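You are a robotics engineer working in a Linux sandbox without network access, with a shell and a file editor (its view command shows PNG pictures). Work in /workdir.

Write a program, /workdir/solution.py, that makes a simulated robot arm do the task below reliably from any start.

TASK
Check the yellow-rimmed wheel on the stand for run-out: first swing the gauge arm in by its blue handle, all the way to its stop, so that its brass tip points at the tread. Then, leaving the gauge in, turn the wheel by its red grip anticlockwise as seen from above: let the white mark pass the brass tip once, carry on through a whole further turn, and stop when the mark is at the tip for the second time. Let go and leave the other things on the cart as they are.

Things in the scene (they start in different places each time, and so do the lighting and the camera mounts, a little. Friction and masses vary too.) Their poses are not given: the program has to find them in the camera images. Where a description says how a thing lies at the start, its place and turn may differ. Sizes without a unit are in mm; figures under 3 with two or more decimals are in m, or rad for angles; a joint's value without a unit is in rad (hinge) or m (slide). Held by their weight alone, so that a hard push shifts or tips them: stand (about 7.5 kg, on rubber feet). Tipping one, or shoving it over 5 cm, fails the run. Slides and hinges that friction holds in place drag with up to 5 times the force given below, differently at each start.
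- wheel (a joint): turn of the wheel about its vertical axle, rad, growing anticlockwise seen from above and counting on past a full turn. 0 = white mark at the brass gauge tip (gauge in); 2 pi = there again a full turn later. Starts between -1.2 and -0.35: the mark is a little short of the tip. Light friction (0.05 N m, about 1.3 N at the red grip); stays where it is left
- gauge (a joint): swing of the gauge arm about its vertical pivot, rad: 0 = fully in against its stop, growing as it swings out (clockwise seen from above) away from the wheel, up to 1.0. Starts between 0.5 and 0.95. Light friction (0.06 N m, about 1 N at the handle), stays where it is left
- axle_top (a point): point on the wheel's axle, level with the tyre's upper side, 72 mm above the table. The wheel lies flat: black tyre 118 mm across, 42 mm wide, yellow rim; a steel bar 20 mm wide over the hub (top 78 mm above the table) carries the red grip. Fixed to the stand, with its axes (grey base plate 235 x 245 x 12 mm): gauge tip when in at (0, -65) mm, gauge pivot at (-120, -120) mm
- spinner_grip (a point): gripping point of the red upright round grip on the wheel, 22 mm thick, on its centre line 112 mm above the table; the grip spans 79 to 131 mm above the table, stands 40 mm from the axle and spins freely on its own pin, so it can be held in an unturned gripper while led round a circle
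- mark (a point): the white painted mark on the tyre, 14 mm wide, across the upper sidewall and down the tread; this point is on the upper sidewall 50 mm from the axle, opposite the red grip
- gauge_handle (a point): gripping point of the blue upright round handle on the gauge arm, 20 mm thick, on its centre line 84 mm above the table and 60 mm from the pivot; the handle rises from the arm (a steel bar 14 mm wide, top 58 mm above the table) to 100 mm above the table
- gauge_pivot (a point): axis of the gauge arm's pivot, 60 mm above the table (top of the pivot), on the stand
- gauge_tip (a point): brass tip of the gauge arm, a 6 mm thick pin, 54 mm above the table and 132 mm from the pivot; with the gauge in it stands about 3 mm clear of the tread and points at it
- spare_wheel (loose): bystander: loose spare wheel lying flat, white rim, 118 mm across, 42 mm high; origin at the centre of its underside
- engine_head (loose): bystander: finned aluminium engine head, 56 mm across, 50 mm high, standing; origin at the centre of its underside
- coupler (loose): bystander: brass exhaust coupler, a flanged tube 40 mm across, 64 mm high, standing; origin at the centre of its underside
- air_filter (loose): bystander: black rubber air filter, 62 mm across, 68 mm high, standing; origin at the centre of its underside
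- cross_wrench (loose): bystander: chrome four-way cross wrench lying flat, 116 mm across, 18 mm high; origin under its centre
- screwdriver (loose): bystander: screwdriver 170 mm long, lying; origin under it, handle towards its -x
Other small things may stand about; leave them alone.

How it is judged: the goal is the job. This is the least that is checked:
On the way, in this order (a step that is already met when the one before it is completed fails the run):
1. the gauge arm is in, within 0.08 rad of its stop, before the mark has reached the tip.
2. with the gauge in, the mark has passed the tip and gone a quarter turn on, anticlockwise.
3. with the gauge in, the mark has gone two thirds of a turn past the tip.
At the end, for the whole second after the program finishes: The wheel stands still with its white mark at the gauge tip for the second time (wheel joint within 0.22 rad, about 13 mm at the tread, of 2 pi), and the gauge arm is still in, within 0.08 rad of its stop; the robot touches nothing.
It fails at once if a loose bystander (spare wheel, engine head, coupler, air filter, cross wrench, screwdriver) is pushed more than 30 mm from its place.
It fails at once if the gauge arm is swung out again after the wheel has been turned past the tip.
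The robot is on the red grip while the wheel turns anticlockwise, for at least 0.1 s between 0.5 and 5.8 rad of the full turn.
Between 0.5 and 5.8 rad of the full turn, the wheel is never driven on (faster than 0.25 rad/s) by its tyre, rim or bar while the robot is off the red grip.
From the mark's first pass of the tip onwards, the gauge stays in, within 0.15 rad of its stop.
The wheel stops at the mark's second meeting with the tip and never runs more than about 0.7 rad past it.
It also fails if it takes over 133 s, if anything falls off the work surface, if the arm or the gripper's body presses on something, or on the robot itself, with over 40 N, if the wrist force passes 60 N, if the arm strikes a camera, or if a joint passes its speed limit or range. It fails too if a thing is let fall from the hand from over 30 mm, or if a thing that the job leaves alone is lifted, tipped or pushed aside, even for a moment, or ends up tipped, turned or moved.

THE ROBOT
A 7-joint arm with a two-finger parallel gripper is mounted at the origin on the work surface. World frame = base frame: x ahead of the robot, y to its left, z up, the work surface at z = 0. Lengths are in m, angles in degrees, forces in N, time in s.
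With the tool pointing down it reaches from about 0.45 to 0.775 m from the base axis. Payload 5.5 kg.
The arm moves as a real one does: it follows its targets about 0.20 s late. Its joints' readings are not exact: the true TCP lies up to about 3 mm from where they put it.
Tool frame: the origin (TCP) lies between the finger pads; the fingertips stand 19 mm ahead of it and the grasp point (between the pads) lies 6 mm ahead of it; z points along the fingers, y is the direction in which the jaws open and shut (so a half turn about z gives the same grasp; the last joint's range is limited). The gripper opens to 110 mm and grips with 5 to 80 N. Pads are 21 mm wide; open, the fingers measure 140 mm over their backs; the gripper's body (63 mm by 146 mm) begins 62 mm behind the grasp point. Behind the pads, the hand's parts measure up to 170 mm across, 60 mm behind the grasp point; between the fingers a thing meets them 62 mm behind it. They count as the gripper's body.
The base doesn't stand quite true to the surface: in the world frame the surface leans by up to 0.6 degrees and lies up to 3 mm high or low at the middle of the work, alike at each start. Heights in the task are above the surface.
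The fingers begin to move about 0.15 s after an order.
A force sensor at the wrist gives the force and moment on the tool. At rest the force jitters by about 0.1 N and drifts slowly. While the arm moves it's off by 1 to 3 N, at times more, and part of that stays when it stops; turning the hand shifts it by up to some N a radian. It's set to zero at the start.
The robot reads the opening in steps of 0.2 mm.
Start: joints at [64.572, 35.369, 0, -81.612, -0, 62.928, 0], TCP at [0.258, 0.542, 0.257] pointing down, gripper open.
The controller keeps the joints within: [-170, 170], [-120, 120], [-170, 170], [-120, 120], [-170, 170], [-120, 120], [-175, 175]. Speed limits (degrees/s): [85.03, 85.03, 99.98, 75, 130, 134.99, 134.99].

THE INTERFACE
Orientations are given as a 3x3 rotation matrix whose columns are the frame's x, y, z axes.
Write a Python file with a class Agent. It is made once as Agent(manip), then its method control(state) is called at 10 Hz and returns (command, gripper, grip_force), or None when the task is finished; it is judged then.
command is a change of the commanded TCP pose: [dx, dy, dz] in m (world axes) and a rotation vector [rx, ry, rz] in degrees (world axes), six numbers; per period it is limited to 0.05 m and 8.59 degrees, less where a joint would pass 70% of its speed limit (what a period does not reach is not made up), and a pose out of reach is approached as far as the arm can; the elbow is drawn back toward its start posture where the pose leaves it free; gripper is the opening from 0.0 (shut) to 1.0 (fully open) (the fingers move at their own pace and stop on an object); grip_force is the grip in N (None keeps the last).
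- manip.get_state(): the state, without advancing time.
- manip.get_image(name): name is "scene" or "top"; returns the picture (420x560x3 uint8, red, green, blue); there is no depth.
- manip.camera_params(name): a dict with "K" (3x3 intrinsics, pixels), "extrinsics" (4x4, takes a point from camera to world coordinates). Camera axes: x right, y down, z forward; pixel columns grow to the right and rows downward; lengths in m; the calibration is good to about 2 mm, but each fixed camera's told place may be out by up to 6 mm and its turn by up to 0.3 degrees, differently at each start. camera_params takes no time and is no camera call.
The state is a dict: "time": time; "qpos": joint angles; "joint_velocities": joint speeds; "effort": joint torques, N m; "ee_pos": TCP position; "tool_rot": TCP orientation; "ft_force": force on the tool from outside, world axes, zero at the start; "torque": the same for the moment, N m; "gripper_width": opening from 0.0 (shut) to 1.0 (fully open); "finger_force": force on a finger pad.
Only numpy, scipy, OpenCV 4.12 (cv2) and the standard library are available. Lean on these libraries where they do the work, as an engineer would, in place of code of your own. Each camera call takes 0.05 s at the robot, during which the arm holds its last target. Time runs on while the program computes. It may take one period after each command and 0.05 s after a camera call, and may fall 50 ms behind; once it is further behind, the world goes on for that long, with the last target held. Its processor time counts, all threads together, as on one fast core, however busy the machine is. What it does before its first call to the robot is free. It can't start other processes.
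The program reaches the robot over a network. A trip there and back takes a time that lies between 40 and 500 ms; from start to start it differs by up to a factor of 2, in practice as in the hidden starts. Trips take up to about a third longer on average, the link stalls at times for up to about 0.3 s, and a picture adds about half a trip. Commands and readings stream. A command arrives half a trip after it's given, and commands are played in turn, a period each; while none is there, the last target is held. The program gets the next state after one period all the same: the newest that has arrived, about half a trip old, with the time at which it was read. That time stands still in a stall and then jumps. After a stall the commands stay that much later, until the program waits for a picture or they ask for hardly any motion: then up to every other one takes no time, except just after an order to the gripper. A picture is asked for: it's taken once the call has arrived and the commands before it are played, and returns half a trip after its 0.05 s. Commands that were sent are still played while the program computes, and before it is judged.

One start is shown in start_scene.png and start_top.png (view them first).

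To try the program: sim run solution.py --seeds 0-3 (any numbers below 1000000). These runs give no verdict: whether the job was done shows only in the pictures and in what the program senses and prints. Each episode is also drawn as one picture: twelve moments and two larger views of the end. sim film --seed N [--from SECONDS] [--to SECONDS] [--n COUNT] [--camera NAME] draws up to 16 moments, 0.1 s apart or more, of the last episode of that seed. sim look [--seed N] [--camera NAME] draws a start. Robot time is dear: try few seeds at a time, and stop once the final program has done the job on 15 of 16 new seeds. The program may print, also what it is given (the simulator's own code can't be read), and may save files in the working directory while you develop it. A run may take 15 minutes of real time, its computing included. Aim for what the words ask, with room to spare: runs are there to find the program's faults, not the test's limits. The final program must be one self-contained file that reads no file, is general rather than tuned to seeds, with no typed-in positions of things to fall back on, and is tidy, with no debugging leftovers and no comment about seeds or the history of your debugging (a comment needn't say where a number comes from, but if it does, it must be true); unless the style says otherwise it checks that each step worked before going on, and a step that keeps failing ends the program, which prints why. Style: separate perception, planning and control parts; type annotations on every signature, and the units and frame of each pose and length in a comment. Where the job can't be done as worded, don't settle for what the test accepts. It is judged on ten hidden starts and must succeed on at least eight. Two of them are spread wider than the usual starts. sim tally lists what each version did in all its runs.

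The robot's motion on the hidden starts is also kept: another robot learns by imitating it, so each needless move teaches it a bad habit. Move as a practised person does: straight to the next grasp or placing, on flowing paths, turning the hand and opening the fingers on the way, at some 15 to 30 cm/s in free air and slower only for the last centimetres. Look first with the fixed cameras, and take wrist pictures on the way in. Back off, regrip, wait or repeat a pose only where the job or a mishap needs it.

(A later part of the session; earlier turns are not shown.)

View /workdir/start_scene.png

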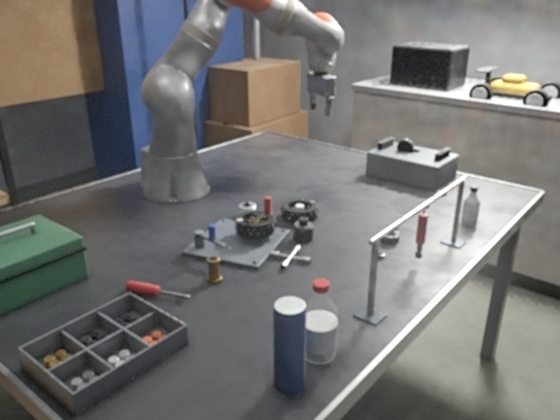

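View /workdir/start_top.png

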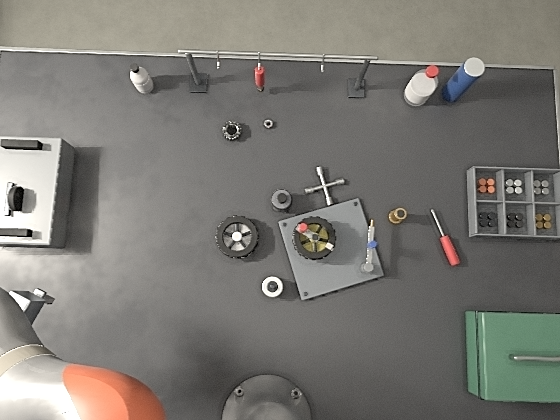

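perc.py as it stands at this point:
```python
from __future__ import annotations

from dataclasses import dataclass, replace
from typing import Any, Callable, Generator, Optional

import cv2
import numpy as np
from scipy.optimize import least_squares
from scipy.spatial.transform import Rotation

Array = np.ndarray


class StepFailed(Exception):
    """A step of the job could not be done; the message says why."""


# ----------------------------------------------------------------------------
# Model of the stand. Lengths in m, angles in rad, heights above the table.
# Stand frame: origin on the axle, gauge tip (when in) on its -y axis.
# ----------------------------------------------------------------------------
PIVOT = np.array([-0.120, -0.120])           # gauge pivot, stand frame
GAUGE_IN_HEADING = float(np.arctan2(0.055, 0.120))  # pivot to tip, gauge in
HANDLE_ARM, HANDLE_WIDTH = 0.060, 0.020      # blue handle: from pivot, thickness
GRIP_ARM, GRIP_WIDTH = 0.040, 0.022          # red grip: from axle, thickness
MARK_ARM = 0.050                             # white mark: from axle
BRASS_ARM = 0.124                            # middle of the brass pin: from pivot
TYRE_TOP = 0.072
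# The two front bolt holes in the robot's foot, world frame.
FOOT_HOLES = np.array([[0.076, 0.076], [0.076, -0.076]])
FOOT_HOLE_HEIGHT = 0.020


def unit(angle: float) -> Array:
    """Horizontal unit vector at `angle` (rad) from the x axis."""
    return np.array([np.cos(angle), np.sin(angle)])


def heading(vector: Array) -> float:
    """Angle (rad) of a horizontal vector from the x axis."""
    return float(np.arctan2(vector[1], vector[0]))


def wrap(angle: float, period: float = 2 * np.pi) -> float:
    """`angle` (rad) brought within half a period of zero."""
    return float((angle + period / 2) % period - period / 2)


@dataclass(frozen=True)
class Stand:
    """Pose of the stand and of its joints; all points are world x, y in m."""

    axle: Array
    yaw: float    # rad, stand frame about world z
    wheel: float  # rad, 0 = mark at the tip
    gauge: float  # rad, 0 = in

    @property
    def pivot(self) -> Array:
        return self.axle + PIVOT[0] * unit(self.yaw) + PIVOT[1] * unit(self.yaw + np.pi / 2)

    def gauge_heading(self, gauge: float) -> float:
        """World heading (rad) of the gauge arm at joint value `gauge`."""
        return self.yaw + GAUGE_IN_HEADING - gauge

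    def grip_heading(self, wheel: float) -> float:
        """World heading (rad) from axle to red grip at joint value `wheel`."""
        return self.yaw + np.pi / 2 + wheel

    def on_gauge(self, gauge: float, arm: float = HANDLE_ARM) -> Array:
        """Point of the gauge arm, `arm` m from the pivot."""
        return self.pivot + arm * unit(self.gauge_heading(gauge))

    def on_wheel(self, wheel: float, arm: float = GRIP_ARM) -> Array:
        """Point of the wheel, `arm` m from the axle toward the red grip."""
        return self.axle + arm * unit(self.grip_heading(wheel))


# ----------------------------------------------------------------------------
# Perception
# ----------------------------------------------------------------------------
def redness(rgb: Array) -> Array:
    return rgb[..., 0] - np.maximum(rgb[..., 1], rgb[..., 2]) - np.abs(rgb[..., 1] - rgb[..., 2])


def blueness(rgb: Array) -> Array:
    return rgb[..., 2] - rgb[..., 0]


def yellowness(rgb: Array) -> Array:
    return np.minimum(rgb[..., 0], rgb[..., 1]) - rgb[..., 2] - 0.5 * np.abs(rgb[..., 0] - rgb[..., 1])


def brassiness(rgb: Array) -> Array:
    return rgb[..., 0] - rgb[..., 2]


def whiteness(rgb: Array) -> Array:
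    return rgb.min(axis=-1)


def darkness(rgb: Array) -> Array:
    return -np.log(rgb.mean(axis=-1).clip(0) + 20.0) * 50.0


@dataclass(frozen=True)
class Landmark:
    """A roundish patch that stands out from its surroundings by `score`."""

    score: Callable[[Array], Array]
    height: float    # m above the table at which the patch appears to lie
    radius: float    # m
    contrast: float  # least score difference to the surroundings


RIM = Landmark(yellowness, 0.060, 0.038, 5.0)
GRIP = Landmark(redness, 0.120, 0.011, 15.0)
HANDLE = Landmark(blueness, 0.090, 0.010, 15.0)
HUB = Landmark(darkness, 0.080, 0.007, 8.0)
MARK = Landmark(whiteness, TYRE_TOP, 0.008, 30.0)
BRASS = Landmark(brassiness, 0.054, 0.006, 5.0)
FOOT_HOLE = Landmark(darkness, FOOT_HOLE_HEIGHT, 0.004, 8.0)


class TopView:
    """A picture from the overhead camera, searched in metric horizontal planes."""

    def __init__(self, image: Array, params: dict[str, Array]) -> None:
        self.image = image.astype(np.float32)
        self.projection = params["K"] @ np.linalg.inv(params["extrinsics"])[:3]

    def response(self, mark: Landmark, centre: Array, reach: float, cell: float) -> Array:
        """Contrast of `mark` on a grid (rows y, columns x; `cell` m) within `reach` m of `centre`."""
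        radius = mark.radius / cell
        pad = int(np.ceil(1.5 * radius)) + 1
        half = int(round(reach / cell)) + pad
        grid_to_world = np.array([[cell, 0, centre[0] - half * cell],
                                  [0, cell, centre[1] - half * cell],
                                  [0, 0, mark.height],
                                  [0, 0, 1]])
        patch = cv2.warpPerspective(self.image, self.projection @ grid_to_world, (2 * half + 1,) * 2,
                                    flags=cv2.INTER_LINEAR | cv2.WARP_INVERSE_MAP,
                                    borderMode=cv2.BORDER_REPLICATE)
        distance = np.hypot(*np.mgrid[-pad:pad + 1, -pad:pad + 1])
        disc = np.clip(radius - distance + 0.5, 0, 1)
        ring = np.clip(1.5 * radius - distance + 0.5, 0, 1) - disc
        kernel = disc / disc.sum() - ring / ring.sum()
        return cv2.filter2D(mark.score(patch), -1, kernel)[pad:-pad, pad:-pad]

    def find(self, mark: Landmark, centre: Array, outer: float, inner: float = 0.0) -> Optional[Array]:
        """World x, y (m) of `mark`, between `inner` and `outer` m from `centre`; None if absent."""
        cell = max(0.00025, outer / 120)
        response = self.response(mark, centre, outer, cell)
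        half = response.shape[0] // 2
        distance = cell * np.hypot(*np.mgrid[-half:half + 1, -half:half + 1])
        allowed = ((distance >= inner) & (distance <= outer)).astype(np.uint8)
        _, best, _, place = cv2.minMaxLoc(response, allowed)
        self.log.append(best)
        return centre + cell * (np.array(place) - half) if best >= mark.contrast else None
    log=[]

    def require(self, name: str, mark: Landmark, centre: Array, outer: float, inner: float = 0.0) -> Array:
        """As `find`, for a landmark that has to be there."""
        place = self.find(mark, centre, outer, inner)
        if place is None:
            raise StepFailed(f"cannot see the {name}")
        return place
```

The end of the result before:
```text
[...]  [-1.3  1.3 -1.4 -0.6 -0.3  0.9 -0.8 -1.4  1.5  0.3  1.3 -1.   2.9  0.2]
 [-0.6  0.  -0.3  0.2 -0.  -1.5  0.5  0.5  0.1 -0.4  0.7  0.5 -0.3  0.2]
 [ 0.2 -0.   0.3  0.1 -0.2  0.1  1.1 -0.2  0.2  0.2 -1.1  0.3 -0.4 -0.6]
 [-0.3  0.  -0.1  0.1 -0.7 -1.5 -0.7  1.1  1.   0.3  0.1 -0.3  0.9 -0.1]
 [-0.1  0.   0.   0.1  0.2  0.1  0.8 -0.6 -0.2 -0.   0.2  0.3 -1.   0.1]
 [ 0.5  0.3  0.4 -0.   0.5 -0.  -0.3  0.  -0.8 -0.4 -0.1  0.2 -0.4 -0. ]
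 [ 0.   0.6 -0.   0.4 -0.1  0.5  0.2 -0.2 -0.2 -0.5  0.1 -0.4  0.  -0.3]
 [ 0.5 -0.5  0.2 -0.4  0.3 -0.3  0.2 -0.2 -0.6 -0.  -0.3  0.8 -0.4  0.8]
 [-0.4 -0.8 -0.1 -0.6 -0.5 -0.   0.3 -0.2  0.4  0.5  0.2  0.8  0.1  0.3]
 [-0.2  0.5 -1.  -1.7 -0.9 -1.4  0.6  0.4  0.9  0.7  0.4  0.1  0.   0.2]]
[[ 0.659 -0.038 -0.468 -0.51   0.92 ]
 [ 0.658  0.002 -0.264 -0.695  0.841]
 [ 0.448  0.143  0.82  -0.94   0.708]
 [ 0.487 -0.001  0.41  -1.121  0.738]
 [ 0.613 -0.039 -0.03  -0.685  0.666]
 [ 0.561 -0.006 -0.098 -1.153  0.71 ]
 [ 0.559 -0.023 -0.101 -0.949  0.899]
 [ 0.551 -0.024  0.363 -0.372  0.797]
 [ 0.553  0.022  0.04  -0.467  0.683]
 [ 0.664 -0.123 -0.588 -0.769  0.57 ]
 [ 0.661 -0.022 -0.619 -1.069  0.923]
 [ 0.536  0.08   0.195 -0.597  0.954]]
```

```bash
cd /workdir; python3 - <<'E'
s=open('perc.py').read()
s=s.replace("        self.log.append(best)\n","").replace("    log=[]\n","")
s=s.replace("MARK_ARM = 0.050                             # white mark: from axle","MARK_ARM = 0.048                             # middle of the white patch: from axle")
s=s.replace("TYRE_TOP = 0.072\n","TYRE_TOP = 0.072\nPLATE_SCREWS = np.array([[0.0635, 0.0635], [-0.1415, 0.0635], [0.0635, -0.1515]])  # stand frame\n")
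s=s.replace("GRIP = Landmark(redness, 0.120","GRIP = Landmark(redness, 0.122")
s=s.replace("HUB = Landmark(darkness, 0.080, 0.007, 8.0)\n","SCREW = Landmark(darkness, 0.016, 0.005, 5.0)\n")
s=s.replace("""    @property
    def pivot(self) -> Array:
        return self.axle + PIVOT[0] * unit(self.yaw) + PIVOT[1] * unit(self.yaw + np.pi / 2)
""","""    def on_plate(self, point: Array) -> Array:
        \"\"\"World position of `point` (m, stand frame).\"\"\"
        return self.axle + point[0] * unit(self.yaw) + point[1] * unit(self.yaw + np.pi / 2)
""").replace("self.pivot + arm","self.on_plate(PIVOT) + arm")
s+='''

def rough_stand(grip: Array, mark: Array, handle: Array) -> Stand:
    """Stand pose in closed form from three landmarks (world x, y in m)."""
    axle = (grip * MARK_ARM + mark * GRIP_ARM) / (MARK_ARM + GRIP_ARM)
    to_pivot, to_handle = np.linalg.norm(PIVOT), np.linalg.norm(handle - axle)
    cosine = (to_pivot ** 2 + HANDLE_ARM ** 2 - to_handle ** 2) / (2 * to_pivot * HANDLE_ARM)
    gauge = float(np.arccos(np.clip(cosine, -1, 1))) - (heading(-PIVOT) - GAUGE_IN_HEADING)
    yaw = wrap(heading(handle - axle) - heading(Stand(np.zeros(2), 0.0, 0.0, gauge).on_gauge(gauge)))
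    return Stand(axle, yaw, wrap(heading(grip - mark) - yaw - np.pi / 2), gauge)


def camera_offset(view: TopView) -> Array:
    """How far (world x, y in m) the camera misplaces things, judged by the robot's own foot."""
    seen = [view.find(FOOT_HOLE, hole, 0.018) for hole in FOOT_HOLES]
    errors = [place - hole for place, hole in zip(seen, FOOT_HOLES) if place is not None]
    if not errors or np.linalg.norm(errors[0] - errors[-1]) > 0.005:
        print("robot foot not seen clearly: using the camera calibration as told")
        return np.zeros(2)
    return np.mean(errors, axis=0)


def locate_stand(view: TopView) -> Stand:
    """Find the stand and its joint values in an overhead picture."""
    rim = view.require("yellow rim", RIM, np.array([0.6, 0.0]), 0.4)
    grip = view.require("red grip", GRIP, rim, 0.055, 0.025)
    mark = view.require("white mark", MARK, rim - MARK_ARM * unit(heading(grip - rim)), 0.015)
    handle = view.require("blue handle", HANDLE, rim, 0.185, 0.100)
    handle = view.require("blue handle", HANDLE, handle, 0.004)
    rough = rough_stand(grip, mark, handle)

    def predict(stand: Stand) -> Array:
        return np.array([stand.on_wheel(stand.wheel), stand.on_wheel(stand.wheel, -MARK_ARM),
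                         stand.on_gauge(stand.gauge), stand.on_gauge(stand.gauge, BRASS_ARM),
                         *(stand.on_plate(screw) for screw in PLATE_SCREWS)])

    expected = predict(rough)
    seen = [grip, mark, handle, view.find(BRASS, expected[3], 0.015),
            *(view.find(SCREW, screw, 0.010) for screw in expected[4:])]
    used = [i for i, place in enumerate(seen) if place is not None]
    places = np.array([seen[i] for i in used])
    fit = least_squares(lambda x: (predict(Stand(x[:2], *x[2:]))[used] - places).ravel() * 1000,
                        [*rough.axle, rough.yaw, rough.wheel, rough.gauge], loss="cauchy", f_scale=1.5)
    misses = np.linalg.norm(fit.fun.reshape(-1, 2), axis=1)  # mm
    if misses[:3].max() > 5.0 or np.count_nonzero(misses < 3.0) < 4:
        raise StepFailed(f"the landmarks do not fit the stand (misses {misses.round(1)} mm)")
    return Stand(fit.x[:2] - camera_offset(view), *fit.x[2:])
'''
open('perc.py','w').write(s)
E
cat > plan.py <<'E'


# ----------------------------------------------------------------------------
# Planning. A pose is [x, y, z, jaws, lean]: TCP in the world frame (m), world
# heading of the jaws' axis (rad), and the hand's lean about that axis (rad).
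# ----------------------------------------------------------------------------
PERIOD = 0.1             # s
GRASP_AHEAD = 0.006      # m, grasp point ahead of the TCP
FULL_OPENING = 0.110     # m
SHOULDER = np.array([0.0, 0.0, 0.360])
UPPER_ARM, FOREARM, WRIST_TO_TCP = 0.420, 0.400, 0.264  # m


def orientation(pose: Array) -> Rotation:
    """Tool orientation in the world frame."""
    return Rotation.from_euler("ZYX", [pose[3] + np.pi / 2, pose[4], np.pi])


def blended_line(corners: list[Array], radius: float) -> Array:
    """Dense points (m) along straight lines through `corners`, rounded within `radius` m of each."""
    pieces, start = [], corners[0]
    t = np.linspace(0, 1, 60, endpoint=False)[:, None]
    for before, corner, after in zip(corners, corners[1:], corners[2:]):
        back, ahead = start - corner, after - corner
        share = 1.0 if after is corners[-1] else 0.5
        entry = corner + back * min(0.98, radius / np.linalg.norm(back))
        leave = corner + ahead * min(0.98*share, radius / np.linalg.norm(ahead))
        pieces += [start + t * (entry - start), (1 - t) ** 2 * entry + 2 * t * (1 - t) * corner + t ** 2 * leave]
        start = leave
    return np.vstack([*pieces, start + t * (corners[-1] - start), corners[-1]])


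def timed(path: Array, limit: Array, accel: float, end_speed: float = 0.0) -> Array:
    steps = np.linalg.norm(np.diff(path[:, :3], axis=0), axis=1)
    speed = np.array(np.broadcast_to(limit, len(path)), float)
    speed[0], speed[-1] = 0.0, end_speed
    for i in range(len(steps)):
        speed[i + 1] = min(speed[i + 1], np.sqrt(speed[i] ** 2 + 2 * accel * steps[i]))
    for i in reversed(range(len(steps))):
        speed[i] = min(speed[i], np.sqrt(speed[i + 1] ** 2 + 2 * accel * steps[i]))
    times = np.r_[0, np.cumsum(2 * steps / (speed[1:] + speed[:-1]))]
    ticks = np.linspace(0, times[-1], int(np.ceil(times[-1] / PERIOD)) + 1)[1:]
    return np.column_stack([np.interp(ticks, times, column) for column in path.T])
E
cat > exp1.py <<'E'

import pickle,os
class Agent:
    def __init__(s,m):
        s.m=m;s.g=s.run();s.log=[];s.open=1.;s.force=10.;s.tag=''
    def control(s,st):
        s.st=st
        if not s.log:
            s.pose=np.r_[st['ee_pos'],heading(st['tool_rot'][:2,1]),0];s.R=Rotation.from_matrix(st['tool_rot'])
        p=next(s.g,None)
        if p is None:
            pickle.dump(s.log,open('/workdir/data/log.pkl','wb'));return None
        R=orientation(p);c=np.r_[p[:3]-s.pose[:3],(R*s.R.inv()).as_rotvec(degrees=True)]
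        s.pose=p;s.R=R;s.log.append((st,p,s.open,s.tag))
        return c,s.open,s.force
    def go(s,corners,j,v=.2):
        P=blended_line([s.pose[:3]]+corners,.04);d=np.r_[0,np.cumsum(np.linalg.norm(np.diff(P,axis=0),axis=1))]
        u=np.clip(d/(d[-1]*.85),0,1)
        yield from timed(np.c_[P,s.pose[3]+u*(j-s.pose[3]),0*u],np.minimum(v,.04+2*(d[-1]-d)),.5)
    def wait(s,n):
        for _ in range(n): yield s.pose
    def run(s):
        S=locate_stand(TopView(s.m.get_image('top'),s.m.camera_params('top')));print(S)
        h=S.on_gauge(S.gauge);j=S.gauge_heading(S.gauge)+np.pi/2;dj=s.pose[3]+wrap(j-s.pose[3]+.5,np.pi)-.5-j
        s.open=.5;s.tag='go'
        yield from s.go([np.r_[h,.17],np.r_[h,.092]],j+dj,.25)
        yield from s.wait(8)
        s.open=0;s.tag='close';yield from s.wait(15)
        s.tag='swing'
        g=np.linspace(S.gauge,-.09,100)
        yield from timed(np.array([np.r_[S.on_gauge(a),.092,S.gauge_heading(a)+np.pi/2+dj,0] for a in g]),np.where(g>.1,.04,.006),.2)
        yield from s.wait(10)
        s.tag='back'
        yield np.r_[S.on_gauge(-.03),s.pose[2:]]
        yield from s.wait(8)
        s.open=.45;s.tag='open';yield from s.wait(8)
        q=S.on_wheel(S.wheel);s.tag='go2'
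        yield from s.go([np.r_[s.pose[:2],.17],np.r_[q,.17],np.r_[q,.12]],s.pose[3],.15)
        yield from s.wait(8)
        s.open=0;s.tag='close2';yield from s.wait(15)
        s.tag='turn'
        yield from timed(np.array([np.r_[S.on_wheel(a),s.pose[2:]] for a in np.linspace(S.wheel,2*np.pi,300)]),.05,.2)
        yield from s.wait(8)
        s.open=.45;s.tag='open';yield from s.wait(8)
        yield from s.go([np.r_[s.pose[:2],.25],np.array([.35,.45,.25])],s.pose[3],.25)
        yield from s.wait(5)
        print(locate_stand(TopView(s.m.get_image('top'),s.m.camera_params('top'))))
E
cat perc.py plan.py exp1.py > e.py; sim run e.py --seeds 4
cat > pl.py <<'E'
import pickle,numpy as np,sys
np.set_printoptions(precision=1,suppress=True,linewidth=200,sign=' ')
L=pickle.load(open(sys.argv[1],'rb'));tags=sys.argv[2:]
for k,(st,p,o,tag) in enumerate(L):
    if tags and tag not in tags: continue
    R=st['tool_rot']
    print(k,tag,'%.2f'%st['time'],p[:3]*1e3,st['ee_pos']*1e3,'F',R.T@st['ft_force'],'w %.1f ff %.1f'%(st['gripper_width']*110,st['finger_force']),'Tz %.2f'%st['torque'][2])
E
python3 pl.py data/log.pkl | sed -n '30,260p'
```

```text
seed 4: ran (31.18 s, 0.1 s of it while the program computed)
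  peaks (forces smoothed over 0.04 s; joint_speed as a share of its limit): {'wrist_N': 26.2, 'joint_speed': 0.35}
  printed:
    Stand(axle=array([ 0.61463457, -0.04072228]), yaw=np.float64(-0.029730819615688565), wheel=np.float64(-0.684342376123158), gauge=np.float64(0.6696809827474003))
    Stand(axle=array([ 0.61477154, -0.04097127]), yaw=np.float64(-0.029102326155291507), wheel=np.float64(-0.0022739895817472165), gauge=np.float64(-7.311209445608302e-05))
seed 4 drawn, picture: /workdir/pics/film_13_4.png
1 run
29 go 3.48 [512.4 -83.4 180.8] [ 435.5  108.1  203.9] F [-0.5 -0.   0.6] w 55.1 ff 0.0 Tz 0.00
30 go 3.57 [ 521.7 -106.2  178.1] [ 444.    87.3  201.4] F [-1.   0.  -0.6] w 55.1 ff 0.0 Tz -0.00
31 go 3.69 [ 531.  -128.9  175.3] [ 455.6   58.9  198. ] F [ 0.3  0.1  0.2] w 55.1 ff 0.0 Tz -0.00
32 go 3.72 [ 539.7 -150.4  170.9] [ 457.9   53.2  197.3] F [-1.1  0.5 -1.1] w 55.1 ff 0.0 Tz 0.00
33 go 3.82 [ 545.7 -165.   159.7] [ 467.2   30.5  194.6] F [ 0.3  0.5 -0.5] w 55.1 ff 0.0 Tz 0.01
34 go 3.97 [ 548.3 -171.4  145.3] [481.1  -3.7 190.5] F [ 0.1 -0.7  1. ] w 55.1 ff 0.0 Tz 0.01
35 go 3.97 [ 548.9 -173.1  132.3] [481.1  -3.7 190.5] F [ 0.1 -0.7  1. ] w 55.1 ff 0.0 Tz 0.01
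36 go 4.18 [ 549.  -173.1  121.5] [501.2 -53.  184.6] F [-0.2 -1.3 -0. ] w 55.1 ff 0.0 Tz -0.00
37 go 4.29 [ 549.  -173.1  112.6] [511.3 -77.7 181.7] F [-0.2  0.3  2.1] w 55.1 ff 0.0 Tz 0.00
38 go 4.35 [ 549.  -173.1  105.3] [516.7 -90.9 180.1] F [ 0.2  0.4  1. ] w 55.1 ff 0.0 Tz 0.00
39 go 4.50 [ 549.  -173.1   99.3] [ 527.4 -118.5  176.6] F [ 0.4  0.8  0.1] w 55.1 ff 0.0 Tz 0.00
40 go 4.56 [ 549.  -173.1   94.4] [ 531.2 -127.6  175.1] F [ 0.7  1.9  0.3] w 55.1 ff 0.0 Tz 0.01
41 go 4.66 [ 549.  -173.1   92. ] [ 537.8 -144.   170. ] F [-1.6  0.5 -0.5] w 55.1 ff 0.0 Tz 0.01
42 go 4.71 [ 549.  -173.1   92. ] [ 540.8 -151.3  165.8] F [-1.3 -0.6 -0.8] w 55.1 ff 0.0 Tz 0.00
43 go 4.88 [ 549.  -173.1   92. ] [ 546.9 -167.4  145.8] F [-0.7 -0.  -0.3] w 55.1 ff 0.0 Tz 0.01
44 go 4.98 [ 549.  -173.1   92. ] [ 548.2 -170.9  133.9] F [ 0.1  0.1  0.3] w 55.1 ff 0.0 Tz 0.01
45 go 5.08 [ 549.  -173.1   92. ] [ 548.7 -172.3  123.3] F [-0.   1.5  0.4] w 55.1 ff 0.0 Tz 0.01
46 go 5.20 [ 549.  -173.1   92. ] [ 548.9 -172.9  112.9] F [-0.1  0.3  0.8] w 55.1 ff 0.0 Tz 0.00
47 go 5.28 [ 549.  -173.1   92. ] [ 548.9 -173.   107.3] F [-0.1  0.4  0.2] w 55.1 ff 0.0 Tz 0.00
48 go 5.36 [ 549.  -173.1   92. ] [ 548.9 -173.1  102. ] F [ 0.5  0.7  0.5] w 55.1 ff 0.0 Tz 0.01
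49 go 5.50 [ 549.  -173.1   92. ] [ 548.9 -173.1   95.6] F [-0.1  0.4  0.5] w 55.1 ff 0.0 Tz 0.00
50 close 5.54 [ 549.  -173.1   92. ] [ 548.9 -173.1   94.5] F [-0.1  0.3  0.8] w 55.1 ff 0.0 Tz 0.00
51 close 5.69 [ 549.  -173.1   92. ] [ 548.9 -173.1   92.6] F [-0.1  0.4  0.3] w 55.1 ff 0.0 Tz 0.00
52 close 5.78 [ 549.  -173.1   92. ] [ 548.9 -173.1   92.2] F [-0.   0.5  0.1] w 55.1 ff 0.0 Tz 0.01
53 close 5.89 [ 549.  -173.1   92. ] [ 548.9 -173.1   92.1] F [ 0.   0.4  0.3] w 55.1 ff 0.0 Tz 0.00
54 close 5.99 [ 549.  -173.1   92. ] [ 548.9 -173.1   92. ] F [ 0.   0.4  0.1] w 55.1 ff 0.0 Tz 0.01
55 close 6.10 [ 549.  -173.1   92. ] [ 548.9 -173.1   92. ] F [ 0.1  0.6  0.1] w 55.1 ff 0.0 Tz 0.01
56 close 6.19 [ 549.  -173.1   92. ] [ 548.9 -173.1   92. ] F [ 0.1  0.4  0.1] w 55.1 ff 0.0 Tz 0.00
57 close 6.29 [ 549.  -173.1   92. ] [ 548.9 -173.1   92. ] F [ 0.1  0.4  0.1] w 55.1 ff 0.0 Tz -0.00
58 close 6.40 [ 549.  -173.1   92. ] [ 548.9 -173.1   92. ] F [-0.   0.4 -0.2] w 46.0 ff 0.0 Tz 0.00
59 close 6.50 [ 549.  -173.1   92. ] [ 549.  -173.1   92. ] F [ 0.   0.8  0.1] w 19.8 ff 10.0 Tz -0.02
60 close 6.59 [ 549.  -173.1   92. ] [ 549.  -173.1   92. ] F [ 0.1  0.9  0.1] w 19.8 ff 10.0 Tz -0.02
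61 close 6.68 [ 549.  -173.1   92. ] [ 549.  -173.1   92. ] F [ 0.1  0.8  0.2] w 19.8 ff 10.0 Tz -0.02
62 close 6.81 [ 549.  -173.1   92. ] [ 548.9 -173.1   92. ] F [ 0.1  0.8  0.3] w 19.8 ff 10.0 Tz -0.02
63 close 6.88 [ 549.  -173.1   92. ] [ 548.9 -173.1   92. ] F [-0.1  0.8  0.3] w 19.8 ff 10.0 Tz -0.02
64 close 6.99 [ 549.  -173.1   92. ] [ 548.9 -173.1   92. ] F [-0.   0.8  0.4] w 19.8 ff 10.0 Tz -0.03
65 swing 7.09 [ 549.2 -172.1   92. ] [ 548.9 -173.1   92. ] F [-0.   0.7  0.5] w 19.8 ff 10.0 Tz -0.02
66 swing 7.19 [ 549.9 -169.3   92. ] [ 548.9 -173.1   92. ] F [ 0.1  0.7  0.5] w 19.8 ff 10.0 Tz -0.03
67 swing 7.27 [ 550.5 -165.4   92. ] [ 548.9 -173.1   92. ] F [ 0.1  0.8  0.5] w 19.8 ff 10.0 Tz -0.02
68 swing 7.39 [ 551.  -161.5   92. ] [ 548.9 -173.1   92. ] F [-0.1  0.7  0.7] w 19.8 ff 10.0 Tz -0.02
69 swing 7.43 [ 551.1 -157.6   92. ] [ 548.9 -173.1   92. ] F [-0.1  0.8  0.7] w 19.8 ff 10.0 Tz -0.02
70 swing 7.51 [ 551.  -153.7   92. ] [ 548.9 -173.1   92. ] F [-0.1  0.9  0.9] w 19.8 ff 10.0 Tz -0.03
71 swing 7.69 [ 550.7 -149.7   92. ] [ 548.9 -173.1   92. ] F [-0.2  0.7  0.7] w 19.8 ff 10.0 Tz -0.02
72 swing 7.79 [ 550.1 -145.8   92. ] [ 548.9 -173.    92. ] F [-0.3 -0.1  0.7] w 19.8 ff 10.0 Tz -0.04
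73 swing 7.86 [ 549.2 -142.    92. ] [ 549. -173.   92.] F [-0.2 -2.6  0.8] w 19.8 ff 10.0 Tz -0.11
74 swing 7.99 [ 548.5 -139.6   92. ] [ 549.4 -171.3   92. ] F [-0.3 -2.   1.3] w 19.8 ff 10.0 Tz -0.11
75 swing 8.10 [ 548.2 -138.8   92. ] [ 550.  -168.4   92. ] F [-1.1 -3.7  2. ] w 19.8 ff 10.0 Tz -0.08
76 swing 8.15 [ 548.1 -138.2   92. ] [ 550.2 -166.7   91.9] F [-1.4 -4.2  1.5] w 19.5 ff 10.0 Tz -0.06
77 swing 8.25 [ 547.9 -137.6   92. ] [ 550.7 -163.2   91.9] F [-1.8 -3.6  1.7] w 19.5 ff 10.0 Tz -0.03
78 swing 8.37 [ 547.7 -137.1   92. ] [ 550.9 -158.7   91.9] F [-0.9 -4.1  3. ] w 19.5 ff 10.0 Tz 0.01
79 swing 8.45 [ 547.5 -136.5   92. ] [ 550.9 -155.5   91.9] F [-0.3 -4.8  3.1] w 19.5 ff 10.0 Tz 0.04
80 swing 8.60 [ 547.3 -136.    92. ] [ 550.4 -149.7   91.9] F [ 0.1 -6.2  4.6] w 19.5 ff 10.0 Tz 0.07
81 swing 8.67 [ 547.1 -135.4   92. ] [ 550.  -147.2   91.9] F [-0.4 -6.   4.1] w 19.5 ff 10.0 Tz 0.11
82 swing 8.79 [ 546.9 -134.9   92. ] [ 549.1 -143.1   91.9] F [ 1.4 -6.2  4.1] w 19.5 ff 10.0 Tz 0.13
83 swing 8.90 [ 546.6 -134.3   92. ] [ 548.5 -140.9   91.9] F [ 2.  -5.9  4.4] w 19.5 ff 10.0 Tz 0.12
84 swing 8.99 [ 546.4 -133.8   92. ] [ 548.2 -139.7   91.9] F [ 2.8 -6.2  4.5] w 19.5 ff 10.0 Tz 0.11
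85 swing 9.09 [ 546.2 -133.2   92. ] [ 547.9 -138.8   91.9] F [ 3.  -6.5  4.1] w 19.5 ff 10.0 Tz 0.11
86 swing 9.20 [ 545.9 -132.7   92. ] [ 547.7 -138.1   91.9] F [ 3.2 -6.   4.1] w 19.5 ff 10.0 Tz 0.10
87 swing 9.29 [ 545.7 -132.2   92. ] [ 547.5 -137.6   91.9] F [ 3.1 -6.5  4.4] w 19.5 ff 10.0 Tz 0.12
88 swing 9.38 [ 545.4 -131.6   92. ] [ 547.3 -137.1   91.9] F [ 3.3 -6.3  4.2] w 19.5 ff 10.0 Tz 0.12
89 swing 9.48 [ 545.2 -131.1   92. ] [ 547.1 -136.5   91.9] F [ 3.3 -6.4  4.1] w 19.5 ff 10.0 Tz 0.10
90 swing 9.58 [ 544.9 -130.6   92. ] [ 546.9 -136.    91.9] F [ 3.5 -6.6  4.1] w 19.5 ff 10.0 Tz 0.11
91 swing 9.70 [ 544.7 -130.    92. ] [ 546.6 -135.3   91.9] F [ 3.6 -6.2  4.3] w 19.5 ff 10.0 Tz 0.09
92 swing 9.79 [ 544.4 -129.5   92. ] [ 546.4 -134.9   91.9] F [ 3.9 -9.5  5. ] w 19.5 ff 10.0 Tz 0.06
93 swing 9.88 [ 544.2 -129.1   92. ] [ 546.3 -134.7   91.9] F [  4.2 -13.6   6.9] w 19.8 ff 10.0 Tz -0.08
94 swing 9.98 [ 544.1 -128.9   92. ] [ 546.2 -134.6   91.9] F [  5.2 -20.3   9. ] w 19.8 ff 10.0 Tz -0.11
95 swing 10.07 [ 544.1 -128.9   92. ] [ 546.  -134.3   91.9] F [  6.1 -19.9   9.3] w 20.4 ff 10.0 Tz -0.12
96 swing 10.17 [ 544.1 -128.9   92. ] [ 545.7 -133.8   91.9] F [  6.9 -19.9   8.7] w 21.5 ff 10.0 Tz -0.13
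97 swing 10.30 [ 544.1 -128.9   92. ] [ 545.3 -133.1   91.9] F [  8.5 -19.8   8.4] w 23.1 ff 10.0 Tz -0.16
98 swing 10.39 [ 544.1 -128.9   92. ] [ 545.  -132.7   91.9] F [  9.6 -19.8   8.1] w 24.2 ff 10.0 Tz -0.18
99 swing 10.48 [ 544.1 -128.9   92. ] [ 544.7 -132.2   91.9] F [ 10.9 -19.8   7.5] w 25.3 ff 10.0 Tz -0.20
100 swing 10.60 [ 544.1 -128.9   92. ] [ 544.3 -131.7   91.9] F [ 12.3 -20.    7.1] w 26.9 ff 10.0 Tz -0.22
101 swing 10.70 [ 544.1 -128.9   92. ] [ 544.  -131.3   91.9] F [ 13.4 -19.9   6.6] w 27.7 ff 10.0 Tz -0.25
102 swing 10.80 [ 544.1 -128.9   92. ] [ 543.7 -131.    91.9] F [ 14.8 -20.    6.1] w 28.6 ff 10.0 Tz -0.28
103 swing 10.90 [ 544.1 -128.9   92. ] [ 543.6 -130.8   91.9] F [ 15.4 -19.6   5.9] w 29.1 ff 10.0 Tz -0.28
104 swing 10.97 [ 544.1 -128.9   92. ] [ 543.6 -130.8   91.9] F [ 15.3 -19.8   5.9] w 29.3 ff 10.0 Tz -0.29
105 back 11.03 [ 545.7 -132.1   92. ] [ 543.6 -130.7   91.9] F [ 15.4 -19.8   5.7] w 29.3 ff 10.0 Tz -0.29
106 back 11.11 [ 545.7 -132.1   92. ] [ 543.5 -130.7   91.9] F [ 15.5 -19.9   5.9] w 29.3 ff 10.0 Tz -0.29
107 back 11.23 [ 545.7 -132.1   92. ] [ 543.5 -130.7   91.9] F [ 15.4 -19.9   5.7] w 29.3 ff 10.0 Tz -0.30
108 back 11.39 [ 545.7 -132.1   92. ] [ 543.5 -130.7   91.9] F [ 15.5 -19.7   5.8] w 29.5 ff 10.0 Tz -0.29
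109 back 11.49 [ 545.7 -132.1   92. ] [ 543.5 -130.7   91.9] F [ 15.5 -19.9   5.6] w 29.5 ff 10.0 Tz -0.29
110 back 11.56 [ 545.7 -132.1   92. ] [ 543.5 -130.7   91.9] F [ 15.6 -19.7   5.5] w 29.5 ff 10.0 Tz -0.29
111 back 11.70 [ 545.7 -132.1   92. ] [ 543.5 -130.7   91.9] F [ 15.5 -19.6   5.7] w 29.5 ff 10.0 Tz -0.29
112 back 11.77 [ 545.7 -132.1   92. ] [ 543.5 -130.7   91.9] F [ 15.7 -19.5   5.5] w 29.3 ff 10.0 Tz -0.29
113 back 11.88 [ 545.7 -132.1   92. ] [ 544.1 -132.    91.9] F [ 16.3 -19.7   5.1] w 26.9 ff 10.0 Tz -0.28
114 open 11.98 [ 545.7 -132.1   92. ] [ 544.7 -133.1   91.9] F [ 15.5 -20.    5.4] w 24.2 ff 10.0 Tz -0.26
115 open 12.07 [ 545.7 -132.1   92. ] [ 545.  -133.5   91.9] F [ 15.2 -19.8   5.6] w 23.1 ff 10.0 Tz -0.24
116 open 12.19 [ 545.7 -132.1   92. ] [ 545.1 -133.8   91.9] F [ 14.9 -19.7   5.8] w 22.4 ff 10.0 Tz -0.23
117 open 12.29 [ 545.7 -132.1   92. ] [ 545.2 -133.9   91.9] F [ 14.8 -19.8   6.1] w 22.2 ff 10.0 Tz -0.23
118 open 12.41 [ 545.7 -132.1   92. ] [ 545.2 -133.9   91.9] F [ 14.8 -19.8   5.6] w 22.2 ff 10.0 Tz -0.23
119 open 12.47 [ 545.7 -132.1   92. ] [ 545.2 -133.9   91.9] F [ 14.9 -19.7   5.7] w 22.2 ff 10.0 Tz -0.24
120 open 12.57 [ 545.7 -132.1   92. ] [ 545.2 -133.9   91.9] F [ 14.9 -19.8   5.7] w 22.2 ff 10.0 Tz -0.23
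121 open 12.68 [ 545.7 -132.1   92. ] [ 545.2 -133.9   91.9] F [ 14.7 -19.8   5.8] w 22.2 ff 10.0 Tz -0.23
122 go2 12.76 [ 545.7 -132.1   94.4] [ 545.2 -133.9   91.9] F [ 11.9 -11.1   3.3] w 22.9 ff 4.7 Tz -0.15
123 go2 12.87 [ 545.7 -132.1  101.7] [ 545.6 -132.2   92. ] F [-0.3  0.2 -0.1] w 44.8 ff 0.0 Tz 0.00
124 go2 12.95 [ 545.7 -132.1  113.8] [ 545.7 -132.1   92. ] F [-0.   0.2  0.1] w 48.6 ff 0.0 Tz 0.01
125 go2 13.01 [ 545.7 -132.1  128.6] [ 545.7 -132.1   92. ] F [-0.1  0.2 -0. ] w 49.3 ff 0.0 Tz 0.00
126 go2 13.18 [ 546.5 -131.   143.3] [ 545.7 -132.1   92. ] F [-0.1  0.   0. ] w 49.5 ff 0.0 Tz -0.00
127 go2 13.30 [ 550.1 -126.4  156.8] [ 545.7 -132.1   92. ] F [-0.   0.2 -0.1] w 49.5 ff 0.0 Tz -0.00
128 go2 13.40 [ 557.1 -117.5  165.9] [ 545.7 -132.1   92. ] F [-0.   0.1 -0.1] w 49.5 ff 0.0 Tz -0.00
129 go2 13.50 [ 565.9 -106.2  169.6] [ 545.6 -132.1   92.1] F [ 0.1  0.2  0.5] w 49.5 ff 0.0 Tz -0.00
130 go2 13.60 [575.  -94.6 170. ] [ 545.6 -132.1   93.5] F [ 0.1  0.3  0.8] w 49.5 ff 0.0 Tz 0.00
131 go2 13.69 [584.1 -83.  170. ] [ 545.6 -132.1   97.3] F [-0.3  0.7  1. ] w 49.5 ff 0.0 Tz 0.00
132 go2 13.79 [593.2 -71.3 170. ] [ 545.6 -132.1  105.2] F [ 0.5 -0.3  1.2] w 49.5 ff 0.0 Tz -0.00
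133 go2 13.88 [602.3 -59.7 170. ] [ 545.7 -132.1  114.4] F [ 0.1  0.3  1.3] w 49.5 ff 0.0 Tz 0.00
134 go2 14.00 [611.4 -48.1 170. ] [ 546.4 -131.4  130.9] F [ 0.4  0.5 -0.3] w 49.5 ff 0.0 Tz 0.00
135 go2 14.10 [620.5 -36.4 169.7] [ 548.6 -128.9  144.3] F [-0.1  0.3 -0.1] w 49.5 ff 0.0 Tz 0.00
136 go2 14.18 [629.3 -25.2 166. ] [ 552.2 -124.3  154. ] F [ 0.7 -0.5 -1.3] w 49.5 ff 0.0 Tz 0.01
137 go2 14.28 [635.7 -17.1 158.2] [ 558.  -117.   161.7] F [ 1.1 -0.3 -0.5] w 49.5 ff 0.0 Tz 0.00
138 go2 14.38 [639.  -12.9 148.9] [ 565.8 -107.   166.5] F [ 0.5 -0.  -0.9] w 49.5 ff 0.0 Tz -0.00
139 go2 14.47 [640.3 -11.1 140.4] [574.3 -96.1 168.6] F [ 0.7 -0.8 -1.7] w 49.5 ff 0.0 Tz 0.00
140 go2 14.56 [640.8 -10.6 133.2] [581.7 -86.6 169.4] F [ 0.  -0.6 -0.7] w 49.5 ff 0.0 Tz 0.00
141 go2 14.63 [640.8 -10.5 127.3] [588.5 -78.  169.7] F [-0.   0.4 -0.5] w 49.5 ff 0.0 Tz 0.00
142 go2 14.72 [640.8 -10.5 122.4] [596.8 -67.4 169.9] F [ 0.   0.5  0.6] w 49.5 ff 0.0 Tz -0.00
143 go2 14.90 [640.8 -10.5 120. ] [612.7 -47.1 169.7] F [-0.7  0.1  0.6] w 49.5 ff 0.0 Tz -0.00
144 go2 14.99 [640.8 -10.5 120. ] [620.8 -36.7 168. ] F [-0.1  0.7 -0.7] w 49.5 ff 0.0 Tz 0.00
145 go2 15.09 [640.8 -10.5 120. ] [628.6 -26.7 163.5] F [-0.2  0.5  0.1] w 49.5 ff 0.0 Tz -0.00
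146 go2 15.19 [640.8 -10.5 120. ] [634.2 -19.4 156.6] F [-1.1  0.4  0.1] w 49.5 ff 0.0 Tz 0.00
147 go2 15.29 [640.8 -10.5 120. ] [637.6 -14.8 148.5] F [-0.6  0.4 -0.4] w 49.5 ff 0.0 Tz -0.00
148 go2 15.38 [640.8 -10.5 120. ] [639.3 -12.5 141.4] F [-1.   0.1 -0. ] w 49.5 ff 0.0 Tz 0.00
149 go2 15.47 [640.8 -10.5 120. ] [640.1 -11.4 135.5] F [-0.   0.7 -0.1] w 49.5 ff 0.0 Tz 0.00
150 go2 15.55 [640.8 -10.5 120. ] [640.5 -10.9 130.3] F [ 0.  -0.1  0.3] w 49.5 ff 0.0 Tz 0.00
151 go2 15.61 [640.8 -10.5 120. ] [640.6 -10.7 127.2] F [-0.2  0.4  0.3] w 49.5 ff 0.0 Tz -0.00
152 close2 15.71 [640.8 -10.5 120. ] [640.7 -10.6 123.3] F [ 0.2 -0.1  0.4] w 49.5 ff 0.0 Tz 0.00
153 close2 15.88 [640.8 -10.5 120. ] [640.8 -10.5 120.7] F [-0.   0.1 -0.1] w 49.5 ff 0.0 Tz 0.00
154 close2 15.97 [640.8 -10.5 120. ] [640.8 -10.5 120.3] F [ 0.   0.2 -0.1] w 49.5 ff 0.0 Tz 0.00
155 close2 16.09 [640.8 -10.5 120. ] [640.8 -10.5 120.1] F [-0.   0.2  0. ] w 49.5 ff 0.0 Tz 0.00
156 close2 16.19 [640.8 -10.5 120. ] [640.8 -10.5 120. ] F [ 0.   0.1 -0.1] w 49.5 ff 0.0 Tz 0.01
157 close2 16.29 [640.8 -10.5 120. ] [640.8 -10.5 120. ] F [ 0.3  0.2 -0.1] w 49.5 ff 0.0 Tz 0.00
158 close2 16.40 [640.8 -10.5 120. ] [640.8 -10.5 120. ] F [-0.   0.2 -0.3] w 49.5 ff 0.0 Tz 0.00
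159 close2 16.48 [640.8 -10.5 120. ] [640.8 -10.5 120. ] F [ 0.2  0.2 -0.2] w 49.5 ff 0.0 Tz 0.00
160 close2 16.58 [640.8 -10.5 120. ] [640.9 -10.5 120. ] F [ -2.5 -13.1  -1.9] w 21.5 ff 13.1 Tz 0.01
161 close2 16.68 [640.8 -10.5 120. ] [640.8 -10.6 120.1] F [ 2.2 -0.3 -3.8] w 21.5 ff 10.0 Tz 0.01
162 close2 16.77 [640.8 -10.5 120. ] [640.8 -10.6 120.1] F [ 2.  -0.1 -3.6] w 21.5 ff 10.0 Tz 0.00
163 close2 16.90 [640.8 -10.5 120. ] [640.8 -10.6 120.1] F [ 2.1 -0.3 -3.7] w 21.5 ff 10.0 Tz 0.00
164 close2 16.99 [640.8 -10.5 120. ] [640.8 -10.6 120.1] F [ 2.  -0.1 -3.7] w 21.5 ff 10.0 Tz 0.01
165 close2 17.07 [640.8 -10.5 120. ] [640.8 -10.6 120.1] F [ 2.1 -0.2 -3.8] w 21.5 ff 10.0 Tz -0.00
166 close2 17.20 [640.8 -10.5 120. ] [640.8 -10.6 120.1] F [ 2.1 -0.1 -3.6] w 21.5 ff 10.0 Tz 0.00
167 turn 17.30 [640.1  -9.9 120. ] [640.8 -10.6 120.1] F [ 1.9 -0.2 -3.7] w 21.5 ff 10.0 Tz 0.00
168 turn 17.39 [637.8  -8.1 120. ] [640.8 -10.6 120.1] F [ 2.  -0.1 -3.7] w 21.5 ff 10.0 Tz 0.00
169 turn 17.48 [633.8  -5.6 120. ] [640.8 -10.6 120.1] F [ 2.  -0.2 -3.7] w 21.5 ff 10.0 Tz 0.00
170 turn 17.61 [629.4  -3.5 120. ] [640.8 -10.6 120.1] F [ 2.  -0.3 -3.8] w 21.5 ff 10.0 Tz 0.00
171 turn 17.68 [624.7  -2.  120. ] [640.8 -10.6 120.1] F [ 2.1 -0.3 -3.8] w 21.5 ff 10.0 Tz -0.00
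172 turn 17.75 [619.8  -1.1 120. ] [640.8 -10.6 120.1] F [ 2.1 -0.3 -3.8] w 21.5 ff 10.0 Tz 0.01
173 turn 17.82 [614.9  -0.7 120. ] [640.8 -10.6 120.1] F [ 1.9 -0.2 -3.7] w 21.5 ff 10.0 Tz 0.00
174 turn 18.00 [610.  -1. 120.] [640.6 -10.5 120.1] F [ 0.9 -2.3 -2.8] w 21.5 ff 10.0 Tz 0.00
175 turn 18.10 [605.1  -1.9 120. ] [639.6  -9.6 120.1] F [ 0.8 -2.8 -3.1] w 21.5 ff 10.0 Tz -0.00
176 turn 18.18 [600.4  -3.3 120. ] [637.9  -8.5 120.1] F [ 0.7 -3.1 -2.4] w 21.5 ff 10.0 Tz -0.01
177 turn 18.27 [595.9  -5.4 120. ] [634.8  -6.6 120.1] F [ 0.7 -2.6 -2. ] w 21.5 ff 10.0 Tz -0.00
178 turn 18.39 [591.7  -7.9 120. ] [630.1  -4.4 120.1] F [ 1.1 -3.5 -2.5] w 21.5 ff 10.0 Tz -0.00
179 turn 18.50 [587.9 -11.  120. ] [625.3  -2.8 120.1] F [ 1.  -3.4 -2.8] w 21.5 ff 10.0 Tz -0.00
180 turn 18.58 [584.4 -14.5 120. ] [621.4  -2.  120.2] F [ 1.2 -3.9 -2.7] w 21.5 ff 10.0 Tz -0.00
181 turn 18.65 [581.4 -18.5 120. ] [618.2  -1.7 120.2] F [ 0.8 -4.3 -3.1] w 21.5 ff 10.0 Tz -0.00
182 turn 18.78 [578.9 -22.7 120. ] [611.8  -1.8 120.2] F [ 0.7 -5.5 -2.7] w 21.5 ff 10.0 Tz -0.01
183 turn 18.90 [577.  -27.2 120. ] [606.3  -2.6 120.2] F [ 0.3 -6.5 -3.4] w 21.5 ff 10.0 Tz -0.01
184 turn 18.99 [575.6 -32.  120. ] [602.   -3.9 120.2] F [-1.  -6.4 -3.5] w 21.5 ff 10.0 Tz -0.01
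185 turn 19.08 [574.8 -36.9 120. ] [598.   -5.5 120.3] F [-1.8 -6.4 -3.1] w 21.5 ff 10.0 Tz -0.01
186 turn 19.18 [574.7 -41.8 120. ] [593.7  -7.9 120.3] F [-2.6 -5.5 -3.1] w 21.5 ff 10.0 Tz -0.01
187 turn 19.26 [575.1 -46.7 120. ] [590.8 -10.  120.3] F [-2.5 -5.3 -3.2] w 21.5 ff 10.0 Tz -0.01
188 turn 19.38 [576.1 -51.5 120. ] [586.6 -13.7 120.3] F [-3.3 -4.  -4.3] w 21.5 ff 10.0 Tz -0.01
189 turn 19.48 [577.7 -56.2 120. ] [583.5 -17.3 120.3] F [-3.5 -3.  -4.3] w 21.5 ff 10.0 Tz -0.00
190 turn 19.59 [579.9 -60.6 120. ] [580.4 -22.  120.3] F [-3.2 -1.6 -5.7] w 21.5 ff 10.0 Tz -0.00
191 turn 19.69 [582.6 -64.7 120. ] [578.3 -26.4 120.3] F [-2.7 -0.7 -6.7] w 21.5 ff 10.0 Tz -0.00
192 turn 19.79 [585.8 -68.5 120. ] [576.8 -31.  120.3] F [-1.9  0.9 -8.1] w 21.5 ff 10.0 Tz 0.00
193 turn 19.89 [589.5 -71.8 120. ] [575.8 -35.7 120.3] F [-1.4  1.4 -9.7] w 21.8 ff 10.0 Tz 0.00
194 turn 20.00 [593.5 -74.7 120. ] [575.4 -41.  120.3] F [  0.2   2.3 -11. ] w 21.8 ff 10.0 Tz 0.01
195 turn 20.09 [597.8 -77.  120. ] [575.6 -45.5 120.3] F [  1.9   2.8 -11.9] w 21.8 ff 10.0 Tz 0.01
196 turn 20.18 [602.4 -78.8 120. ] [576.3 -49.9 120.3] F [  3.1   2.9 -13.1] w 21.8 ff 10.0 Tz 0.01
197 turn 20.30 [607.2 -80.  120. ] [577.9 -55.4 120.3] F [  5.4   2.4 -13.8] w 21.8 ff 10.0 Tz 0.01
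198 turn 20.40 [612.1 -80.6 120. ] [579.9 -59.9 120.3] F [  6.    1.9 -13.9] w 21.8 ff 10.0 Tz 0.01
199 turn 20.50 [617.  -80.6 120. ] [582.5 -64.1 120.3] F [  8.1   1.  -14.4] w 21.8 ff 10.0 Tz 0.01
200 turn 20.60 [621.9 -80.  120. ] [585.5 -68.  120.3] F [  8.7  -0.3 -13.9] w 21.5 ff 10.0 Tz 0.01
201 turn 20.67 [626.7 -78.9 120. ] [587.9 -70.4 120.3] F [  9.2  -0.8 -13.8] w 21.5 ff 10.0 Tz 0.01
202 turn 20.77 [631.3 -77.1 120. ] [592.  -73.8 120.3] F [  9.6  -2.5 -12.7] w 21.5 ff 10.0 Tz 0.00
203 turn 20.87 [635.7 -74.7 120. ] [595.8 -76.2 120.3] F [  9.7  -4.  -11.9] w 21.5 ff 10.0 Tz -0.00
204 turn 20.95 [639.7 -71.9 120. ] [599.5 -78.1 120.3] F [  9.8  -4.8 -10.8] w 21.5 ff 10.0 Tz -0.01
205 turn 21.06 [643.3 -68.6 120. ] [604.6 -79.8 120.3] F [ 9.  -6.5 -9.6] w 21.5 ff 10.0 Tz -0.00
206 turn 21.16 [646.5 -64.8 120. ] [609.5 -80.9 120.3] F [ 8.5 -7.8 -8.7] w 21.5 ff 10.0 Tz -0.01
207 turn 21.26 [649.3 -60.7 120. ] [614.4 -81.2 120.3] F [ 7.1 -8.1 -7.1] w 21.5 ff 10.0 Tz -0.01
208 turn 21.38 [651.5 -56.3 120. ] [620.6 -80.9 120.3] F [  5.4 -10.   -5.6] w 21.8 ff 10.0 Tz -0.01
209 turn 21.50 [653.1 -51.7 120. ] [626.2 -79.7 120.3] F [  4.6 -10.3  -4. ] w 21.8 ff 10.0 Tz -0.02
210 turn 21.59 [654.2 -46.8 120. ] [630.5 -78.2 120.3] F [  3.3 -11.3  -3.3] w 21.8 ff 10.0 Tz -0.02
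211 turn 21.69 [654.6 -41.9 120. ] [634.9 -76.  120.3] F [  1.6 -12.1  -1.9] w 21.8 ff 10.0 Tz -0.02
212 turn 21.79 [654.5 -37.  120. ] [639.1 -73.2 120.3] F [ -0.  -12.3  -1. ] w 21.8 ff 10.0 Tz -0.02
213 turn 21.89 [653.7 -32.1 120. ] [642.9 -70.  120.3] F [ -1.6 -12.    0.4] w 21.8 ff 10.0 Tz -0.02
214 turn 21.98 [652.3 -27.4 120. ] [645.9 -66.6 120.3] F [ -3.  -11.7   0.1] w 21.8 ff 10.0 Tz -0.02
215 turn 22.08 [650.4 -22.8 120. ] [648.8 -62.5 120.3] F [ -4.6 -11.2   1.3] w 21.8 ff 10.0 Tz -0.02
216 turn 22.18 [647.9 -18.6 120. ] [651.2 -58.1 120.3] F [ -6.4 -10.3   2.5] w 21.8 ff 10.0 Tz -0.01
217 turn 22.29 [645.  -14.6 120. ] [653.2 -53.1 120.3] F [-7.1 -9.9  3. ] w 21.8 ff 10.0 Tz -0.02
218 turn 22.39 [641.5 -11.1 120. ] [654.3 -48.2 120.2] F [-8.5 -8.4  2.6] w 21.5 ff 10.0 Tz -0.02
219 turn 22.49 [637.7  -8.  120. ] [654.9 -43.2 120.2] F [-8.2 -6.3  2.4] w 21.5 ff 10.0 Tz -0.02
220 turn 22.60 [633.5  -5.4 120. ] [654.8 -37.8 120.2] F [-8.3 -5.3  2.5] w 21.5 ff 10.0 Tz -0.01
221 turn 22.70 [629.   -3.4 120. ] [654.1 -32.9 120.2] F [-7.5 -3.9  1.5] w 21.5 ff 10.0 Tz -0.01
222 turn 22.78 [624.3  -1.9 120. ] [653.  -28.9 120.2] F [-6.4 -2.4  0.7] w 21.5 ff 10.0 Tz -0.00
223 turn 22.88 [619.7  -1.  120. ] [651.3 -24.7 120.2] F [-5.4 -2.6  0.9] w 21.5 ff 10.0 Tz -0.01
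224 turn 22.97 [616.8  -0.8 120. ] [649.2 -20.7 120.1] F [-4.5 -1.6  0.2] w 21.5 ff 10.0 Tz -0.00
225 turn 23.09 [615.8  -0.7 120. ] [645.6 -15.7 120.1] F [-2.5 -0.9 -1. ] w 21.5 ff 10.0 Tz 0.00
226 turn 23.19 [615.8  -0.7 120. ] [642.3 -12.2 120.1] F [-1.8 -0.9 -1.3] w 21.5 ff 10.0 Tz -0.00
227 turn 23.29 [615.8  -0.7 120. ] [638.5  -9.1 120.1] F [-1.1 -1.1 -2.3] w 21.5 ff 10.0 Tz -0.00
228 turn 23.39 [615.8  -0.7 120. ] [634.4  -6.5 120.1] F [ 0.  -2.4 -2.5] w 21.5 ff 10.0 Tz 0.00
229 turn 23.49 [615.8  -0.7 120. ] [630.   -4.4 120.1] F [ 0.5 -2.8 -2.9] w 21.5 ff 10.0 Tz -0.01
230 turn 23.60 [615.8  -0.7 120. ] [625.2  -2.8 120.2] F [ 1.2 -3.6 -3.1] w 21.5 ff 10.0 Tz -0.01
231 turn 23.66 [615.8  -0.7 120. ] [622.7  -2.2 120.2] F [ 1.9 -4.3 -3.4] w 21.5 ff 10.0 Tz -0.00
232 turn 23.80 [615.8  -0.7 120. ] [618.5  -1.6 120.2] F [ 2.4 -6.2 -3.9] w 21.5 ff 10.0 Tz -0.01
233 turn 23.89 [615.8  -0.7 120. ] [617.2  -1.5 120.2] F [ 2.4 -6.5 -4.4] w 21.5 ff 10.0 Tz -0.01
234 open 23.98 [615.8  -0.7 120. ] [616.5  -1.4 120.2] F [ 2.6 -7.  -4.1] w 21.5 ff 10.0 Tz -0.01
235 open 24.06 [615.8  -0.7 120. ] [616.3  -1.4 120.2] F [ 2.3 -7.2 -4.4] w 21.5 ff 10.0 Tz -0.01
236 open 24.16 [615.8  -0.7 120. ] [616.2  -1.4 120.2] F [ 2.3 -7.4 -4.3] w 21.5 ff 10.0 Tz -0.01
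237 open 24.30 [615.8  -0.7 120. ] [616.1  -1.4 120.2] F [ 2.5 -7.2 -4.3] w 21.5 ff 10.0 Tz -0.00
238 open 24.40 [615.8  -0.7 120. ] [616.1  -1.4 120.2] F [ 2.4 -7.3 -4.4] w 21.5 ff 10.0 Tz -0.01
239 open 24.48 [615.8  -0.7 120. ] [616.1  -1.4 120.2] F [ 2.3 -7.4 -4.3] w 21.5 ff 10.0 Tz -0.01
240 open 24.57 [615.8  -0.7 120. ] [616.1  -1.4 120.2] F [ 2.6 -7.2 -4.3] w 21.5 ff 10.0 Tz -0.01
241 open 24.70 [615.8  -0.7 120. ] [616.   -1.3 120.2] F [-0.3  0.8  0.1] w 24.6 ff 0.0 Tz 0.00
242 open 24.80 [615.8  -0.7 122.4] [615.8  -0.8 120. ] F [-0.1  0.3 -0.2] w 45.5 ff 0.0 Tz 0.01
243 open 24.89 [615.8  -0.7 129.5] [615.8  -0.7 120. ] F [ 0.1  0.3 -0. ] w 48.8 ff 0.0 Tz 0.00
244 open 25.00 [615.8  -0.7 141.4] [615.8  -0.7 120. ] F [ 0.   0.4 -0.1] w 49.5 ff 0.0 Tz 0.01
245 open 25.07 [615.8  -0.7 158.1] [615.8  -0.7 120. ] F [-0.   0.  -0.1] w 49.5 ff 0.0 Tz 0.01
246 open 25.18 [615.8  -0.7 179.5] [615.8  -0.7 120. ] F [ 0.   0.1 -0. ] w 49.5 ff 0.0 Tz 0.01
247 open 25.27 [615.8  -0.7 203.9] [615.8  -0.7 120. ] F [ 0.2  0.2  0. ] w 49.5 ff 0.0 Tz 0.00
248 open 25.39 [ 614.5    1.6  228. ] [615.8  -0.7 120. ] F [ 0.2  0.2  0.3] w 49.5 ff 0.0 Tz 0.01
249 open 25.45 [ 606.5   15.   245.8] [615.8  -0.7 120.3] F [ 0.   0.5  0.4] w 49.5 ff 0.0 Tz 0.00
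250 open 25.58 [ 594.4   35.6  250. ] [615.8  -0.7 123.5] F [-0.2  0.1  0.9] w 49.5 ff 0.0 Tz 0.00
251 open 25.70 [ 582.    56.6  250. ] [615.8  -0.7 131.4] F [-0.1 -0.2  1.2] w 49.5 ff 0.0 Tz -0.01
252 open 25.80 [ 569.6   77.6  250. ] [615.9  -0.7 142.8] F [ 0.4  0.4  1.3] w 49.5 ff 0.0 Tz 0.00
253 open 25.90 [ 557.2   98.6  250. ] [616.   -0.7 158.9] F [-0.2 -0.3  0.6] w 49.5 ff 0.0 Tz 0.00
254 open 25.98 [ 544.8  119.6  250. ] [616.2  -0.7 175.4] F [ 0.1  0.3 -0.1] w 49.5 ff 0.0 Tz -0.00
255 open 26.10 [ 532.5  140.6  250. ] [ 615.8    0.2  201.3] F [ 0.2 -1.5 -0.8] w 49.5 ff 0.0 Tz -0.00
256 open 26.18 [ 520.1  161.6  250. ] [ 613.8    3.8  217.6] F [-0.3 -1.8 -1.5] w 49.5 ff 0.0 Tz -0.00
257 open 26.30 [ 507.7  182.7  250. ] [ 605.5   18.1  237.4] F [ 0.3 -1.  -1.6] w 49.5 ff 0.0 Tz 0.00
258 open 26.40 [ 495.3  203.7  250. ] [ 595.4   35.5  245. ] F [ 1.2 -0.5 -0.6] w 49.5 ff 0.0 Tz 0.00
259 open 26.50 [ 482.9  224.7  250. ] [ 583.9   55.1  248.1] F [ 1.   0.5 -0.9] w 49.5 ff 0.0 Tz 0.00
```

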